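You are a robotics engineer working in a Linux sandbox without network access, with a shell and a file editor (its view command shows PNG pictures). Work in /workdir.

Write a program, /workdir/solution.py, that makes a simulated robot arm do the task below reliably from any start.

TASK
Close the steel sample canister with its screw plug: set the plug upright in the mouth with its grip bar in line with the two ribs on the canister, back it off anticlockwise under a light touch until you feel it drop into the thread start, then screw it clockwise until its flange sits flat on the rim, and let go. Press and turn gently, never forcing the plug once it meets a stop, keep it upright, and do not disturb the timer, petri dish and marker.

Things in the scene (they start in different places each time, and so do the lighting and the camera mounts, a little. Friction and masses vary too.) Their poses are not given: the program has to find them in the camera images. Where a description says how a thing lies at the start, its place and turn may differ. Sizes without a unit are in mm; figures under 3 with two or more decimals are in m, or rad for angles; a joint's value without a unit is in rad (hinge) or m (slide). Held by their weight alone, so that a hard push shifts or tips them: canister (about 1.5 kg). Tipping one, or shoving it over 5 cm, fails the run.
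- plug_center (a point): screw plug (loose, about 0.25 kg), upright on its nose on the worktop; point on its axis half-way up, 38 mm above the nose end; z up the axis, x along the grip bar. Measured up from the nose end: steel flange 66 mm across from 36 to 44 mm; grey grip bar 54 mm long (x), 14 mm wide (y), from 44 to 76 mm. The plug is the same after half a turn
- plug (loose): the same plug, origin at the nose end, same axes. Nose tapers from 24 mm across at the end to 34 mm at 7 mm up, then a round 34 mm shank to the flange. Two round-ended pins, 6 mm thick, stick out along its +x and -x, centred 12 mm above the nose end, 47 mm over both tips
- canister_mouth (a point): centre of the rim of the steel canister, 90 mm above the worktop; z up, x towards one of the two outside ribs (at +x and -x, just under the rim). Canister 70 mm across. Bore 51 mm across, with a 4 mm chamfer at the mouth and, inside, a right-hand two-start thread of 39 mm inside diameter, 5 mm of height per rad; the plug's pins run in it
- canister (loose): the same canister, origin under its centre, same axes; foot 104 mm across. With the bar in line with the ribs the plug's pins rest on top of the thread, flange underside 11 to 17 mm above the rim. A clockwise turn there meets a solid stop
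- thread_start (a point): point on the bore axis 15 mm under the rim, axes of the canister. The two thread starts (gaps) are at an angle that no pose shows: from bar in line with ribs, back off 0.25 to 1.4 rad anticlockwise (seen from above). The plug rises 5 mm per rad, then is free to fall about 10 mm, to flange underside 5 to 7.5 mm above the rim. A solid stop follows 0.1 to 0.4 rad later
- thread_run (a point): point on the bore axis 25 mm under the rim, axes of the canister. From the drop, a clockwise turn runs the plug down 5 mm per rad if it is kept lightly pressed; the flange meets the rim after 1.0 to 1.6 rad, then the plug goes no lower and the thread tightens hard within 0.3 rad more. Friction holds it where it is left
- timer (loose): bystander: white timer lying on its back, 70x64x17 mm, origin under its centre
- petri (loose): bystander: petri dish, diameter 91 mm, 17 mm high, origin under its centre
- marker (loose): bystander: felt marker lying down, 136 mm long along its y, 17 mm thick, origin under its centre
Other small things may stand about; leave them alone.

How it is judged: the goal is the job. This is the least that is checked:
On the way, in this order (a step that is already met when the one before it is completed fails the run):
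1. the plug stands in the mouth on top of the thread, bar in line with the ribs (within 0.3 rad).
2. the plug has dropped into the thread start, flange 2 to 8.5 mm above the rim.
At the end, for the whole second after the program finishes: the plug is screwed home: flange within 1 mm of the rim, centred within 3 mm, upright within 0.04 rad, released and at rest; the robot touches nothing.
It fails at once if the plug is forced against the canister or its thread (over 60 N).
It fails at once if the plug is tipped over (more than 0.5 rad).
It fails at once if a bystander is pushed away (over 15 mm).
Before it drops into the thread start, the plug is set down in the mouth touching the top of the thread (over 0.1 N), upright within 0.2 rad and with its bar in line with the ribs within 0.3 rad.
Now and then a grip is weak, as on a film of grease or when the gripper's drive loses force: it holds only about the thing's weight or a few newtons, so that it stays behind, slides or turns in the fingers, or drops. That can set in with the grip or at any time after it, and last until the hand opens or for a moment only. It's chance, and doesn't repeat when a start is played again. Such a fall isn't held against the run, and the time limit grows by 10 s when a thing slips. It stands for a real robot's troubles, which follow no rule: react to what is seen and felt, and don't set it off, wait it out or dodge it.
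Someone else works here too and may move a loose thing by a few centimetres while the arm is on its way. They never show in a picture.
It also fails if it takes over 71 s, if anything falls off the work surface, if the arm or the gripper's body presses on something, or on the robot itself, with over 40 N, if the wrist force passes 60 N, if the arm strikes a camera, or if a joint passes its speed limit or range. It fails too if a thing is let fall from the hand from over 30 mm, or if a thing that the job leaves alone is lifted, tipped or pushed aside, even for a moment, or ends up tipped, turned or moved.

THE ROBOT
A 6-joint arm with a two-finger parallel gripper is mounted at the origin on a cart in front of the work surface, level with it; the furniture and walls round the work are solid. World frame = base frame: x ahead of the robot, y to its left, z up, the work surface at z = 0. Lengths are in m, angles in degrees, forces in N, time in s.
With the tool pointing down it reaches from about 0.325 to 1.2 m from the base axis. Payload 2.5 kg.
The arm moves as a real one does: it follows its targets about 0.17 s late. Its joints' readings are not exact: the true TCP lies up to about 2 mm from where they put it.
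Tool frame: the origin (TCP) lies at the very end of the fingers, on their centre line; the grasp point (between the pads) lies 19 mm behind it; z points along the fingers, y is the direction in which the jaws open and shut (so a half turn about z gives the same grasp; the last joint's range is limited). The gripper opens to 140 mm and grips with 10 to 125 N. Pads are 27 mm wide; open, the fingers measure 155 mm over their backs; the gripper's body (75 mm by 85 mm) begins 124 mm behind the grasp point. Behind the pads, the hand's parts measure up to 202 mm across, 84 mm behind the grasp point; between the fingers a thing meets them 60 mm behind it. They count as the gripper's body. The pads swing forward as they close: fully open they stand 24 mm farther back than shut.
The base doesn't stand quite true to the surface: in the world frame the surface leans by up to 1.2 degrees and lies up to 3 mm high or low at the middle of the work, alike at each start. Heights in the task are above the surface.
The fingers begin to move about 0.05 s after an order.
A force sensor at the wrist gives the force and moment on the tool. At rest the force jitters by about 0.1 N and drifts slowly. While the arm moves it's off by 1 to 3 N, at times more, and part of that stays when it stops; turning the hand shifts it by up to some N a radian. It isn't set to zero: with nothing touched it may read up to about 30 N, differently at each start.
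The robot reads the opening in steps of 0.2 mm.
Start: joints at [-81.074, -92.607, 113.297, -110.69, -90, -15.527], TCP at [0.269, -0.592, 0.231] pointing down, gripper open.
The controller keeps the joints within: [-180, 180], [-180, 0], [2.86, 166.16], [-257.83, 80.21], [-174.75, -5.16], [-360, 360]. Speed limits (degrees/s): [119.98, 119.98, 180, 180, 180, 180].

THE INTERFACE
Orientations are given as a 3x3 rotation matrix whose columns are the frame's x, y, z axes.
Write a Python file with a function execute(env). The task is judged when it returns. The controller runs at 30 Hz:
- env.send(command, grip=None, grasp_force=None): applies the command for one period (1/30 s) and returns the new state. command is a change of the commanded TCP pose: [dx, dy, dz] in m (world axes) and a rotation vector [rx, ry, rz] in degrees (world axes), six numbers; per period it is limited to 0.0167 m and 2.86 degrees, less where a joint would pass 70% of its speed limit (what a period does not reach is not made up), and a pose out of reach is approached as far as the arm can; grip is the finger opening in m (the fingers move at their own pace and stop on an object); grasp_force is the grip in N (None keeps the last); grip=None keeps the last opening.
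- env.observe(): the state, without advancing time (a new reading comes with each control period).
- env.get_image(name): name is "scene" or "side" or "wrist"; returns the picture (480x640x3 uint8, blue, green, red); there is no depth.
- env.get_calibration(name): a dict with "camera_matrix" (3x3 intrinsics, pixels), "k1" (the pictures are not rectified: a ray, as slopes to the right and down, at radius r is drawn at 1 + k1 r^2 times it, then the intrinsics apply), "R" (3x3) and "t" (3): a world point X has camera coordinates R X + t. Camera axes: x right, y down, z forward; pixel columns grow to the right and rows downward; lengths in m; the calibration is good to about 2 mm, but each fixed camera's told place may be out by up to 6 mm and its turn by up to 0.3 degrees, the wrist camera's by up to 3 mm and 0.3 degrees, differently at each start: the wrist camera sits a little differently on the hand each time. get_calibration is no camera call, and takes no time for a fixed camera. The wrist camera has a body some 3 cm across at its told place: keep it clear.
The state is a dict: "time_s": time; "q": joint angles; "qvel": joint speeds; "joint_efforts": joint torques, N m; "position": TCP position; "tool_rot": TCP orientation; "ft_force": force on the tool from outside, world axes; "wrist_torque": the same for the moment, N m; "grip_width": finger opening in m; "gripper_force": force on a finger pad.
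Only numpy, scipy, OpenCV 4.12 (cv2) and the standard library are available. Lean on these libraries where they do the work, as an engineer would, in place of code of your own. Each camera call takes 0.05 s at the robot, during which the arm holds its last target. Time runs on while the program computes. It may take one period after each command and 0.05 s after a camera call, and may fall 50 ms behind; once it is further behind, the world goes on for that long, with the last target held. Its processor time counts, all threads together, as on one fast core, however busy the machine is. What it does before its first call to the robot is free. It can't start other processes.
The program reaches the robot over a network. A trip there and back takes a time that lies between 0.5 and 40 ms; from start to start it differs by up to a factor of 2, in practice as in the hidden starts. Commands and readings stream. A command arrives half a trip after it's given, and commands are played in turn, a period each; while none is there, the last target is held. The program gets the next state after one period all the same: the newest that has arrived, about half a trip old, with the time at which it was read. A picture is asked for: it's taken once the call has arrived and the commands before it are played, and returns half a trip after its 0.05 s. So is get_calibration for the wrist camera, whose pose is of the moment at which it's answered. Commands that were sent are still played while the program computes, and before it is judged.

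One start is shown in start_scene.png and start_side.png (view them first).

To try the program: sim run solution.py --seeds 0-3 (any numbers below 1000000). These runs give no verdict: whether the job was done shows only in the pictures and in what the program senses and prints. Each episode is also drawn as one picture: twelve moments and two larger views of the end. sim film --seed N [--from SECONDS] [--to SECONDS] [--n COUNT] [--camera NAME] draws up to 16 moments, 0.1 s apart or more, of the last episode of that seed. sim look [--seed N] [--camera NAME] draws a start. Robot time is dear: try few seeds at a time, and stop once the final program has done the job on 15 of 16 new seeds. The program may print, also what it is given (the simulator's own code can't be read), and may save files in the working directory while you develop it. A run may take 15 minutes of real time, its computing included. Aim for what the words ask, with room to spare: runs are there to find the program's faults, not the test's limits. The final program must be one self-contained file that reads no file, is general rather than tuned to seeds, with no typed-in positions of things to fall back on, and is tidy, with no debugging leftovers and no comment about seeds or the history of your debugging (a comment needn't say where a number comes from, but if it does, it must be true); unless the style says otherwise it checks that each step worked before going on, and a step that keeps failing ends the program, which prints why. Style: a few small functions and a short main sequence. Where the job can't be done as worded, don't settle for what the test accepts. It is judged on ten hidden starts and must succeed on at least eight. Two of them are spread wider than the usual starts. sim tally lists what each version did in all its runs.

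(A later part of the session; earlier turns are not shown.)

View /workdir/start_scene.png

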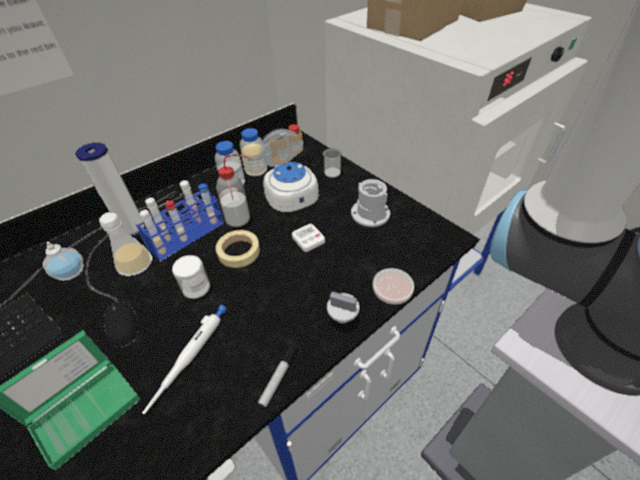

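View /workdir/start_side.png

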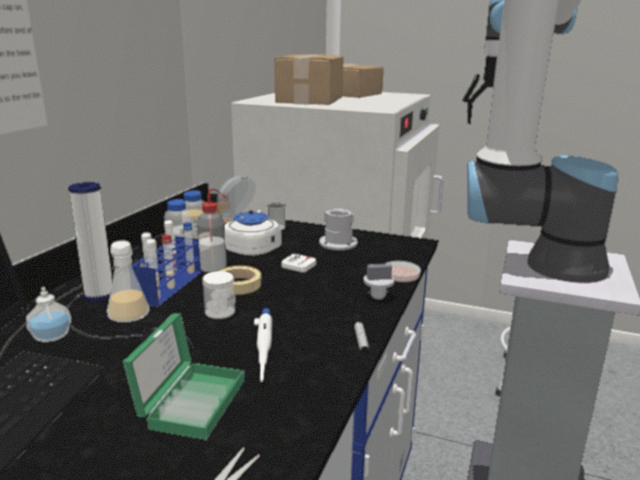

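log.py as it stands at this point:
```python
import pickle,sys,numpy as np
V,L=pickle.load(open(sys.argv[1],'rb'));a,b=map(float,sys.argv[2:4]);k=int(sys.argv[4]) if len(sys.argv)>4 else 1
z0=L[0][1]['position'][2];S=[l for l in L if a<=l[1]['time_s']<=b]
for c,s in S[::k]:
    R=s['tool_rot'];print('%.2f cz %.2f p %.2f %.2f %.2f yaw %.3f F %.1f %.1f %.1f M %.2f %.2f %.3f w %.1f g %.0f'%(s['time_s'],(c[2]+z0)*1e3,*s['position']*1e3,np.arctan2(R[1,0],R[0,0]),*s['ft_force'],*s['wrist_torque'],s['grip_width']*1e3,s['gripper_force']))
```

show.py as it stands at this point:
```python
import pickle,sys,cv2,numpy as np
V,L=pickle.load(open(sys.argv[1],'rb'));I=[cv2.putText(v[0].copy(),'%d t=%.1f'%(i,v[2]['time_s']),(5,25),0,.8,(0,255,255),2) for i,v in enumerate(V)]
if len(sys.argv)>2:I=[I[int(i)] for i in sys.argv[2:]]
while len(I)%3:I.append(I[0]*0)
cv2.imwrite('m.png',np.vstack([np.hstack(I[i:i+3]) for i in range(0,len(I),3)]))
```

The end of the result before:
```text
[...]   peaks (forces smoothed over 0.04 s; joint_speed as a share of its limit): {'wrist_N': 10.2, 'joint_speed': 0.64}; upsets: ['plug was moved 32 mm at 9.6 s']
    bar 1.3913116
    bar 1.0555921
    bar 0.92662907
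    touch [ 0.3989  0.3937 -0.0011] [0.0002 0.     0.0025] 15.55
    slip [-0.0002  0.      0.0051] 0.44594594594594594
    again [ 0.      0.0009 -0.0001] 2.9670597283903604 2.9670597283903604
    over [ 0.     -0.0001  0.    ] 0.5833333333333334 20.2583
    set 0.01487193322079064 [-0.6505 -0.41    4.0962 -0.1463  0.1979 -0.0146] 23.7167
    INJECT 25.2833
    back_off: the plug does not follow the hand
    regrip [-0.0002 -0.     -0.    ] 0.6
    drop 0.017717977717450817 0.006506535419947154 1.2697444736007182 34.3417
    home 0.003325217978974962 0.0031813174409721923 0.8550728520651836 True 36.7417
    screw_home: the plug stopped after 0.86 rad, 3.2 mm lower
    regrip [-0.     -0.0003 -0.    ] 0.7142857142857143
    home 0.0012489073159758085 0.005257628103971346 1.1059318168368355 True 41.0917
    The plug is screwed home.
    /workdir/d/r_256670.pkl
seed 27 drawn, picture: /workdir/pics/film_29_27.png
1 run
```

```bash
cd /workdir; python3 log.py d/r_256670.pkl 25 42 4; python3 show.py d/r_255661.pkl 5 6 7 8 9 10 11
```

View /workdir/m.png

```text
25.02 cz 111.57 p 426.00 37.90 111.43 yaw 0.186 F -2.1 -0.6 4.2 M -0.47 -0.11 -0.021 w 12.4 g 42
25.15 cz 111.80 p 426.00 37.94 111.65 yaw 0.233 F -2.0 -0.8 3.7 M -0.39 -0.13 -0.022 w 12.4 g 42
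25.28 cz 112.01 p 426.00 37.93 111.86 yaw 0.279 F -2.1 -0.9 4.0 M -0.40 -0.15 -0.017 w 12.4 g 42
25.42 cz 112.03 p 425.90 38.02 112.00 yaw 0.326 F -2.6 0.4 2.6 M -0.01 0.07 -0.005 w 15.8 g 0
25.55 cz 112.03 p 425.88 38.00 112.04 yaw 0.342 F -2.8 0.2 2.6 M -0.00 0.05 0.004 w 16.0 g 0
25.68 cz 112.03 p 425.94 37.94 111.99 yaw 0.309 F -2.9 -0.2 2.0 M -0.02 0.05 -0.004 w 16.0 g 0
25.82 cz 112.03 p 425.98 37.95 112.02 yaw 0.267 F -2.3 -0.2 2.0 M -0.01 0.05 -0.004 w 16.0 g 0
25.95 cz 112.51 p 426.00 37.95 112.02 yaw 0.243 F -2.3 -0.2 1.5 M -0.03 -0.01 -0.015 w 16.9 g 1
26.08 cz 113.41 p 425.94 37.93 112.29 yaw 0.236 F -2.9 -0.2 2.2 M -0.02 0.10 -0.008 w 16.9 g 0
26.22 cz 113.53 p 425.99 37.91 113.01 yaw 0.235 F -2.8 -0.1 2.0 M -0.01 0.07 -0.011 w 16.9 g 0
26.35 cz 113.53 p 426.02 37.91 113.40 yaw 0.234 F -2.9 -0.1 2.1 M -0.02 0.07 -0.006 w 16.9 g 0
26.61 cz 113.53 p 426.02 37.89 113.52 yaw 0.234 F -2.9 -0.1 2.3 M -0.01 0.05 -0.006 w 16.9 g 0
26.74 cz 113.13 p 426.03 37.92 113.52 yaw 0.234 F -2.9 -0.1 2.1 M -0.01 0.05 -0.012 w 16.9 g 0
26.88 cz 112.33 p 426.02 37.93 113.29 yaw 0.234 F -2.9 -0.2 2.8 M -0.01 0.09 -0.005 w 16.9 g 0
27.01 cz 111.53 p 426.05 37.91 112.71 yaw 0.234 F -2.8 -0.0 2.7 M -0.00 0.06 -0.005 w 16.9 g 0
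27.14 cz 110.73 p 426.05 37.92 111.94 yaw 0.234 F -2.9 -0.1 2.8 M -0.00 0.04 -0.004 w 16.9 g 0
27.27 cz 109.93 p 426.01 37.94 111.13 yaw 0.234 F -2.8 -0.1 2.9 M -0.00 0.06 -0.005 w 16.9 g 0
27.41 cz 109.13 p 426.00 37.96 110.34 yaw 0.234 F -2.7 0.2 2.8 M 0.01 0.05 -0.006 w 16.9 g 0
27.54 cz 108.33 p 426.01 37.94 109.55 yaw 0.234 F -2.9 -0.0 2.8 M 0.01 0.06 0.002 w 16.9 g 0
27.68 cz 107.53 p 426.01 37.96 108.78 yaw 0.234 F -2.6 0.1 2.8 M 0.02 0.06 -0.002 w 16.9 g 0
27.81 cz 108.22 p 426.09 37.91 108.07 yaw 0.234 F -4.2 -0.1 7.9 M 0.01 0.59 -0.023 w 16.9 g 3
27.94 cz 108.52 p 426.19 37.84 108.05 yaw 0.234 F -2.6 -0.3 4.8 M -0.16 0.04 0.001 w 19.2 g 1
28.07 cz 108.52 p 426.00 37.95 108.37 yaw 0.234 F -2.8 -0.1 2.6 M -0.02 0.06 0.000 w 24.0 g 0
28.21 cz 108.52 p 426.04 37.97 108.56 yaw 0.234 F -2.9 -0.0 6.1 M 0.13 0.24 -0.292 w 14.7 g 21
28.34 cz 108.52 p 426.29 37.90 108.83 yaw 0.234 F -2.6 0.2 6.2 M 0.07 0.00 -0.101 w 12.6 g 42
28.48 cz 108.52 p 426.29 37.88 108.83 yaw 0.234 F -2.5 0.0 6.0 M 0.06 -0.02 -0.102 w 12.6 g 42
28.61 cz 108.52 p 426.28 37.88 108.84 yaw 0.234 F -2.5 0.2 6.0 M 0.07 -0.02 -0.094 w 12.6 g 42
28.74 cz 108.80 p 426.26 37.89 108.84 yaw 0.237 F -2.5 -0.1 5.6 M 0.03 -0.07 -0.105 w 12.6 g 42
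28.88 cz 109.06 p 426.28 37.88 109.00 yaw 0.265 F -2.5 0.4 5.8 M 0.10 -0.09 -0.112 w 12.6 g 42
29.01 cz 109.33 p 426.30 37.91 109.25 yaw 0.307 F -2.4 0.4 5.7 M 0.20 -0.09 -0.096 w 12.6 g 42
29.14 cz 109.58 p 426.24 37.95 109.45 yaw 0.353 F -2.1 0.8 4.8 M 0.25 -0.25 -0.090 w 12.6 g 41
29.27 cz 109.81 p 426.26 37.93 109.70 yaw 0.399 F -1.3 0.9 4.9 M 0.26 -0.33 -0.083 w 12.6 g 41
29.41 cz 110.03 p 426.27 37.92 109.95 yaw 0.446 F -1.3 0.5 4.1 M 0.18 -0.39 -0.072 w 12.6 g 41
29.54 cz 110.26 p 426.31 37.90 110.22 yaw 0.492 F -1.8 0.5 5.1 M 0.27 -0.22 -0.107 w 12.6 g 41
29.68 cz 110.51 p 426.27 37.91 110.41 yaw 0.539 F -2.5 0.8 4.9 M 0.27 -0.17 -0.084 w 12.6 g 41
29.81 cz 110.75 p 426.26 37.91 110.63 yaw 0.586 F -2.6 0.6 4.7 M 0.29 -0.16 -0.076 w 12.6 g 41
29.94 cz 110.98 p 426.24 37.94 110.85 yaw 0.632 F -2.1 1.3 4.3 M 0.40 -0.13 -0.088 w 12.6 g 41
30.07 cz 111.20 p 426.27 37.94 111.10 yaw 0.679 F -2.7 1.7 5.1 M 0.53 -0.14 -0.089 w 12.6 g 41
30.21 cz 111.45 p 426.28 37.95 111.35 yaw 0.725 F -2.1 1.8 5.6 M 0.52 -0.19 -0.076 w 12.6 g 41
30.34 cz 111.70 p 426.28 37.95 111.59 yaw 0.772 F -2.5 1.2 4.9 M 0.47 -0.28 -0.080 w 12.6 g 41
30.48 cz 111.92 p 426.24 37.94 111.79 yaw 0.819 F -2.6 1.2 3.9 M 0.41 -0.24 -0.093 w 12.6 g 41
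30.61 cz 112.15 p 426.23 37.94 112.01 yaw 0.866 F -2.7 1.0 4.3 M 0.37 -0.13 -0.074 w 12.6 g 41
30.74 cz 112.37 p 426.23 37.93 112.24 yaw 0.912 F -2.2 1.0 4.1 M 0.21 -0.24 -0.036 w 12.6 g 41
30.88 cz 112.56 p 426.19 37.94 112.40 yaw 0.959 F -2.6 0.7 2.9 M 0.27 -0.27 -0.002 w 12.6 g 41
31.01 cz 112.60 p 426.05 37.99 112.47 yaw 1.005 F -2.6 0.7 0.8 M 0.27 -0.40 0.021 w 12.6 g 41
31.14 cz 112.05 p 425.97 38.02 112.46 yaw 1.039 F -2.3 0.8 0.0 M 0.14 -0.44 0.036 w 12.6 g 41
31.27 cz 111.50 p 425.99 37.99 112.19 yaw 1.051 F -1.9 0.2 0.2 M 0.08 -0.48 0.036 w 12.6 g 41
31.41 cz 110.97 p 426.02 37.98 111.70 yaw 1.054 F -1.7 0.3 0.4 M 0.11 -0.55 0.037 w 12.6 g 41
31.54 cz 110.64 p 426.06 37.98 111.23 yaw 1.055 F -2.4 0.6 1.6 M 0.25 -0.41 0.059 w 12.6 g 41
31.68 cz 110.65 p 426.05 38.04 110.83 yaw 1.058 F -3.1 0.9 2.1 M 0.43 -0.21 0.062 w 12.6 g 41
31.81 cz 110.50 p 425.94 38.07 110.60 yaw 1.073 F -2.4 0.4 -0.0 M 0.29 -0.31 0.045 w 12.6 g 41
31.94 cz 109.94 p 425.93 38.02 110.47 yaw 1.089 F -2.8 -0.0 0.2 M 0.04 -0.24 0.039 w 12.6 g 41
32.08 cz 109.38 p 425.92 38.00 110.07 yaw 1.094 F -2.9 -0.0 0.4 M 0.05 -0.20 0.040 w 12.6 g 41
32.21 cz 108.91 p 425.87 38.02 109.49 yaw 1.095 F -3.1 0.3 0.4 M 0.17 -0.12 0.053 w 12.6 g 41
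32.34 cz 108.43 p 425.84 38.06 109.00 yaw 1.095 F -3.5 0.4 0.4 M 0.24 -0.04 0.067 w 12.6 g 41
32.48 cz 107.95 p 425.82 38.05 108.53 yaw 1.095 F -3.4 0.7 0.6 M 0.31 0.03 0.073 w 12.6 g 41
32.61 cz 107.47 p 425.71 38.12 107.96 yaw 1.095 F -4.0 0.9 0.2 M 0.37 0.19 0.066 w 12.6 g 41
32.74 cz 106.96 p 425.70 38.14 107.47 yaw 1.095 F -4.1 1.0 0.4 M 0.40 0.28 0.079 w 12.6 g 41
32.88 cz 106.34 p 425.57 38.18 106.85 yaw 1.095 F -4.5 1.2 -0.6 M 0.43 0.45 0.055 w 12.6 g 41
33.01 cz 105.64 p 425.54 38.17 106.28 yaw 1.095 F -4.9 0.8 -0.4 M 0.30 0.59 0.059 w 12.6 g 41
33.14 cz 104.93 p 425.49 38.15 105.59 yaw 1.095 F -5.0 0.6 -0.4 M 0.18 0.56 0.047 w 12.6 g 41
33.27 cz 104.22 p 425.52 38.16 104.93 yaw 1.095 F -4.3 0.2 -0.7 M 0.08 0.37 0.031 w 12.6 g 41
33.41 cz 103.50 p 425.59 38.13 104.27 yaw 1.095 F -4.1 0.2 -0.6 M -0.00 0.20 0.026 w 12.6 g 41
33.54 cz 102.79 p 425.61 38.12 103.57 yaw 1.095 F -3.7 0.2 -0.6 M -0.05 0.11 0.023 w 12.6 g 41
33.67 cz 102.08 p 425.62 38.11 102.89 yaw 1.095 F -3.7 0.1 -0.2 M -0.03 0.10 0.015 w 12.6 g 41
33.81 cz 101.46 p 425.71 38.13 102.26 yaw 1.095 F -3.8 0.9 0.8 M 0.19 0.11 -0.001 w 12.6 g 41
33.94 cz 101.24 p 425.75 38.16 101.65 yaw 1.095 F -3.7 1.3 2.3 M 0.47 0.10 -0.010 w 12.6 g 41
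34.08 cz 101.17 p 425.86 38.16 101.38 yaw 1.095 F -3.8 1.7 3.9 M 0.63 0.21 -0.022 w 12.6 g 41
34.21 cz 101.16 p 425.91 38.15 101.29 yaw 1.095 F -4.1 1.8 5.1 M 0.69 0.35 -0.010 w 12.6 g 41
34.34 cz 101.17 p 425.97 38.12 101.31 yaw 1.095 F -4.2 1.8 5.2 M 0.71 0.39 -0.017 w 12.6 g 41
34.48 cz 100.92 p 425.94 38.12 101.25 yaw 1.092 F -3.5 2.2 4.8 M 0.67 0.18 0.005 w 12.6 g 41
34.61 cz 100.64 p 426.01 38.14 101.12 yaw 1.060 F -2.5 1.7 3.5 M 0.61 -0.19 0.005 w 12.6 g 41
34.74 cz 100.33 p 426.02 38.13 100.88 yaw 1.012 F -2.4 1.4 4.1 M 0.58 -0.18 0.022 w 12.6 g 41
34.88 cz 100.04 p 426.01 38.11 100.60 yaw 0.960 F -3.1 1.4 4.9 M 0.50 -0.16 0.031 w 12.6 g 41
35.01 cz 99.78 p 426.04 38.12 100.36 yaw 0.907 F -3.0 1.0 5.0 M 0.48 -0.04 0.026 w 12.6 g 41
35.14 cz 99.50 p 426.01 38.10 100.05 yaw 0.854 F -2.6 1.3 3.8 M 0.43 -0.09 0.011 w 12.6 g 41
35.27 cz 99.22 p 426.06 38.08 99.81 yaw 0.800 F -2.0 0.7 4.2 M 0.34 -0.30 0.008 w 12.6 g 41
35.41 cz 98.92 p 426.06 38.10 99.52 yaw 0.747 F -1.6 1.1 3.5 M 0.37 -0.39 0.021 w 12.6 g 41
35.54 cz 98.63 p 426.07 38.10 99.26 yaw 0.694 F -2.4 0.9 4.5 M 0.45 -0.20 0.025 w 12.6 g 41
35.67 cz 98.36 p 426.03 38.12 98.95 yaw 0.641 F -3.0 0.9 4.5 M 0.44 -0.08 0.026 w 12.6 g 41
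35.81 cz 98.08 p 426.02 38.10 98.68 yaw 0.587 F -3.1 0.8 4.3 M 0.26 -0.11 0.018 w 12.6 g 41
35.94 cz 97.83 p 426.16 38.03 98.51 yaw 0.534 F -2.1 0.3 6.5 M 0.08 -0.22 0.036 w 12.6 g 42
36.08 cz 97.64 p 426.29 37.93 98.38 yaw 0.480 F -2.1 -0.4 7.9 M -0.08 -0.13 0.034 w 12.6 g 42
36.21 cz 97.50 p 426.40 37.86 98.30 yaw 0.427 F -1.6 -0.6 9.9 M -0.19 0.07 0.041 w 12.6 g 42
36.34 cz 97.41 p 426.43 37.80 98.19 yaw 0.374 F -2.6 -0.5 10.5 M -0.41 0.36 0.070 w 12.6 g 42
36.48 cz 97.42 p 426.44 37.77 98.11 yaw 0.321 F -3.1 -1.6 11.4 M -0.56 0.62 0.076 w 12.6 g 42
36.61 cz 97.48 p 426.46 37.71 98.11 yaw 0.276 F -3.8 -1.3 11.8 M -0.67 0.76 0.072 w 12.6 g 42
36.74 cz 97.55 p 426.40 37.74 98.12 yaw 0.240 F -3.4 -2.0 11.8 M -0.67 0.76 0.074 w 12.6 g 42
36.88 cz 98.12 p 426.42 37.68 98.17 yaw 0.218 F -4.5 -1.1 9.8 M -0.36 0.95 -0.011 w 12.6 g 42
37.01 cz 98.12 p 426.47 37.69 98.24 yaw 0.238 F -4.5 0.4 7.6 M 0.09 1.08 -0.044 w 12.6 g 42
37.14 cz 98.12 p 426.46 37.66 98.23 yaw 0.263 F -4.5 0.5 7.1 M 0.08 1.07 -0.051 w 12.6 g 42
37.27 cz 98.39 p 426.44 37.68 98.17 yaw 0.282 F -2.5 0.0 2.5 M -0.01 0.04 -0.002 w 16.7 g 0
37.41 cz 99.35 p 426.43 37.68 98.29 yaw 0.288 F -2.9 -0.0 2.5 M -0.02 0.06 0.001 w 16.9 g 0
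37.54 cz 99.62 p 426.40 37.69 98.92 yaw 0.290 F -2.7 -0.3 2.5 M -0.05 0.06 0.005 w 16.9 g 0
37.67 cz 99.62 p 426.44 37.66 99.42 yaw 0.290 F -2.8 -0.2 2.2 M -0.04 0.04 -0.004 w 16.9 g 0
37.92 cz 99.62 p 426.44 37.69 99.59 yaw 0.290 F -2.7 -0.2 2.0 M -0.05 0.03 -0.010 w 16.9 g 0
38.06 cz 99.42 p 426.47 37.67 99.63 yaw 0.290 F -2.7 -0.3 2.0 M -0.03 0.04 -0.004 w 16.9 g 0
38.19 cz 98.62 p 426.45 37.68 99.50 yaw 0.290 F -2.8 -0.3 3.0 M -0.04 0.08 0.001 w 16.9 g 0
38.33 cz 97.82 p 426.51 37.67 98.99 yaw 0.290 F -2.8 0.2 3.1 M -0.01 0.05 -0.015 w 16.9 g 0
38.46 cz 97.02 p 426.49 37.68 98.24 yaw 0.290 F -2.7 0.2 3.3 M 0.00 0.06 -0.011 w 16.9 g 0
38.59 cz 96.22 p 426.47 37.68 97.43 yaw 0.290 F -2.7 0.1 3.3 M -0.00 0.05 -0.015 w 16.9 g 0
38.73 cz 95.42 p 426.48 37.70 96.67 yaw 0.290 F -2.6 0.0 3.1 M 0.02 0.06 -0.019 w 16.9 g 0
38.86 cz 94.62 p 426.52 37.70 95.89 yaw 0.290 F -3.0 0.0 6.0 M 0.05 0.16 -0.016 w 16.9 g 2
38.99 cz 96.20 p 426.82 37.55 95.72 yaw 0.290 F -3.3 -0.7 7.5 M -0.21 0.25 -0.014 w 16.9 g 3
39.12 cz 96.20 p 426.44 37.71 95.95 yaw 0.290 F -2.9 0.0 2.6 M -0.02 0.06 0.005 w 24.0 g 0
39.26 cz 96.20 p 426.40 37.71 96.15 yaw 0.290 F -2.7 -0.2 2.5 M -0.03 0.05 0.012 w 21.8 g 0
39.39 cz 96.20 p 426.71 37.50 96.50 yaw 0.290 F -3.2 -1.7 6.1 M -0.65 0.16 -0.059 w 12.6 g 41
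39.52 cz 96.20 p 426.71 37.49 96.52 yaw 0.290 F -3.2 -1.7 5.9 M -0.65 0.12 -0.042 w 12.6 g 41
39.66 cz 96.20 p 426.73 37.48 96.52 yaw 0.290 F -3.1 -1.7 6.0 M -0.65 0.12 -0.041 w 12.6 g 41
39.79 cz 96.11 p 426.73 37.47 96.52 yaw 0.290 F -3.2 -1.8 5.9 M -0.64 0.13 -0.032 w 12.6 g 41
39.92 cz 96.00 p 426.69 37.55 96.46 yaw 0.275 F -4.1 -0.2 7.1 M -0.20 0.42 0.008 w 12.6 g 41
40.06 cz 95.92 p 426.67 37.60 96.31 yaw 0.246 F -3.3 -0.2 6.9 M -0.06 0.34 0.007 w 12.6 g 41
40.19 cz 95.84 p 426.71 37.58 96.27 yaw 0.214 F -3.0 -0.4 7.2 M -0.11 0.33 0.013 w 12.6 g 41
40.33 cz 95.77 p 426.72 37.55 96.21 yaw 0.181 F -2.4 -0.5 7.4 M -0.20 0.30 0.020 w 12.6 g 41
40.46 cz 95.70 p 426.75 37.55 96.15 yaw 0.148 F -3.1 -1.2 7.3 M -0.25 0.29 0.033 w 12.6 g 41
40.59 cz 95.63 p 426.77 37.52 96.11 yaw 0.114 F -2.6 -1.2 8.5 M -0.26 0.38 0.032 w 12.6 g 41
40.73 cz 95.60 p 426.79 37.52 96.08 yaw 0.081 F -3.0 -0.7 8.8 M -0.26 0.58 0.047 w 12.6 g 41
40.86 cz 95.59 p 426.78 37.51 96.04 yaw 0.048 F -3.3 -1.3 9.6 M -0.26 0.76 0.061 w 12.6 g 41
40.99 cz 95.59 p 426.80 37.50 96.04 yaw 0.014 F -3.9 -1.2 9.6 M -0.25 0.87 0.052 w 12.6 g 41
41.12 cz 96.03 p 426.78 37.50 96.03 yaw -0.019 F -4.3 -0.8 9.9 M -0.22 0.95 0.063 w 12.6 g 41
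41.26 cz 96.03 p 426.80 37.50 96.07 yaw -0.028 F -3.8 0.5 7.8 M 0.24 0.86 -0.049 w 12.6 g 41
41.39 cz 96.03 p 426.81 37.49 96.11 yaw -0.016 F -4.1 0.6 6.4 M 0.29 0.85 -0.040 w 12.6 g 41
41.52 cz 96.03 p 426.80 37.48 96.12 yaw -0.012 F -1.9 -0.4 2.0 M -0.04 -0.06 -0.017 w 14.9 g 0
41.66 cz 96.03 p 426.81 37.48 96.06 yaw -0.011 F -2.6 -0.1 2.5 M -0.03 0.05 -0.009 w 47.4 g 0
41.79 cz 96.03 p 426.79 37.47 96.03 yaw -0.011 F -2.7 -0.1 2.4 M -0.03 0.04 -0.013 w 49.9 g 0
41.92 cz 97.08 p 426.78 37.46 96.03 yaw -0.011 F -2.6 -0.2 2.6 M -0.02 0.06 -0.002 w 49.9 g 0
```

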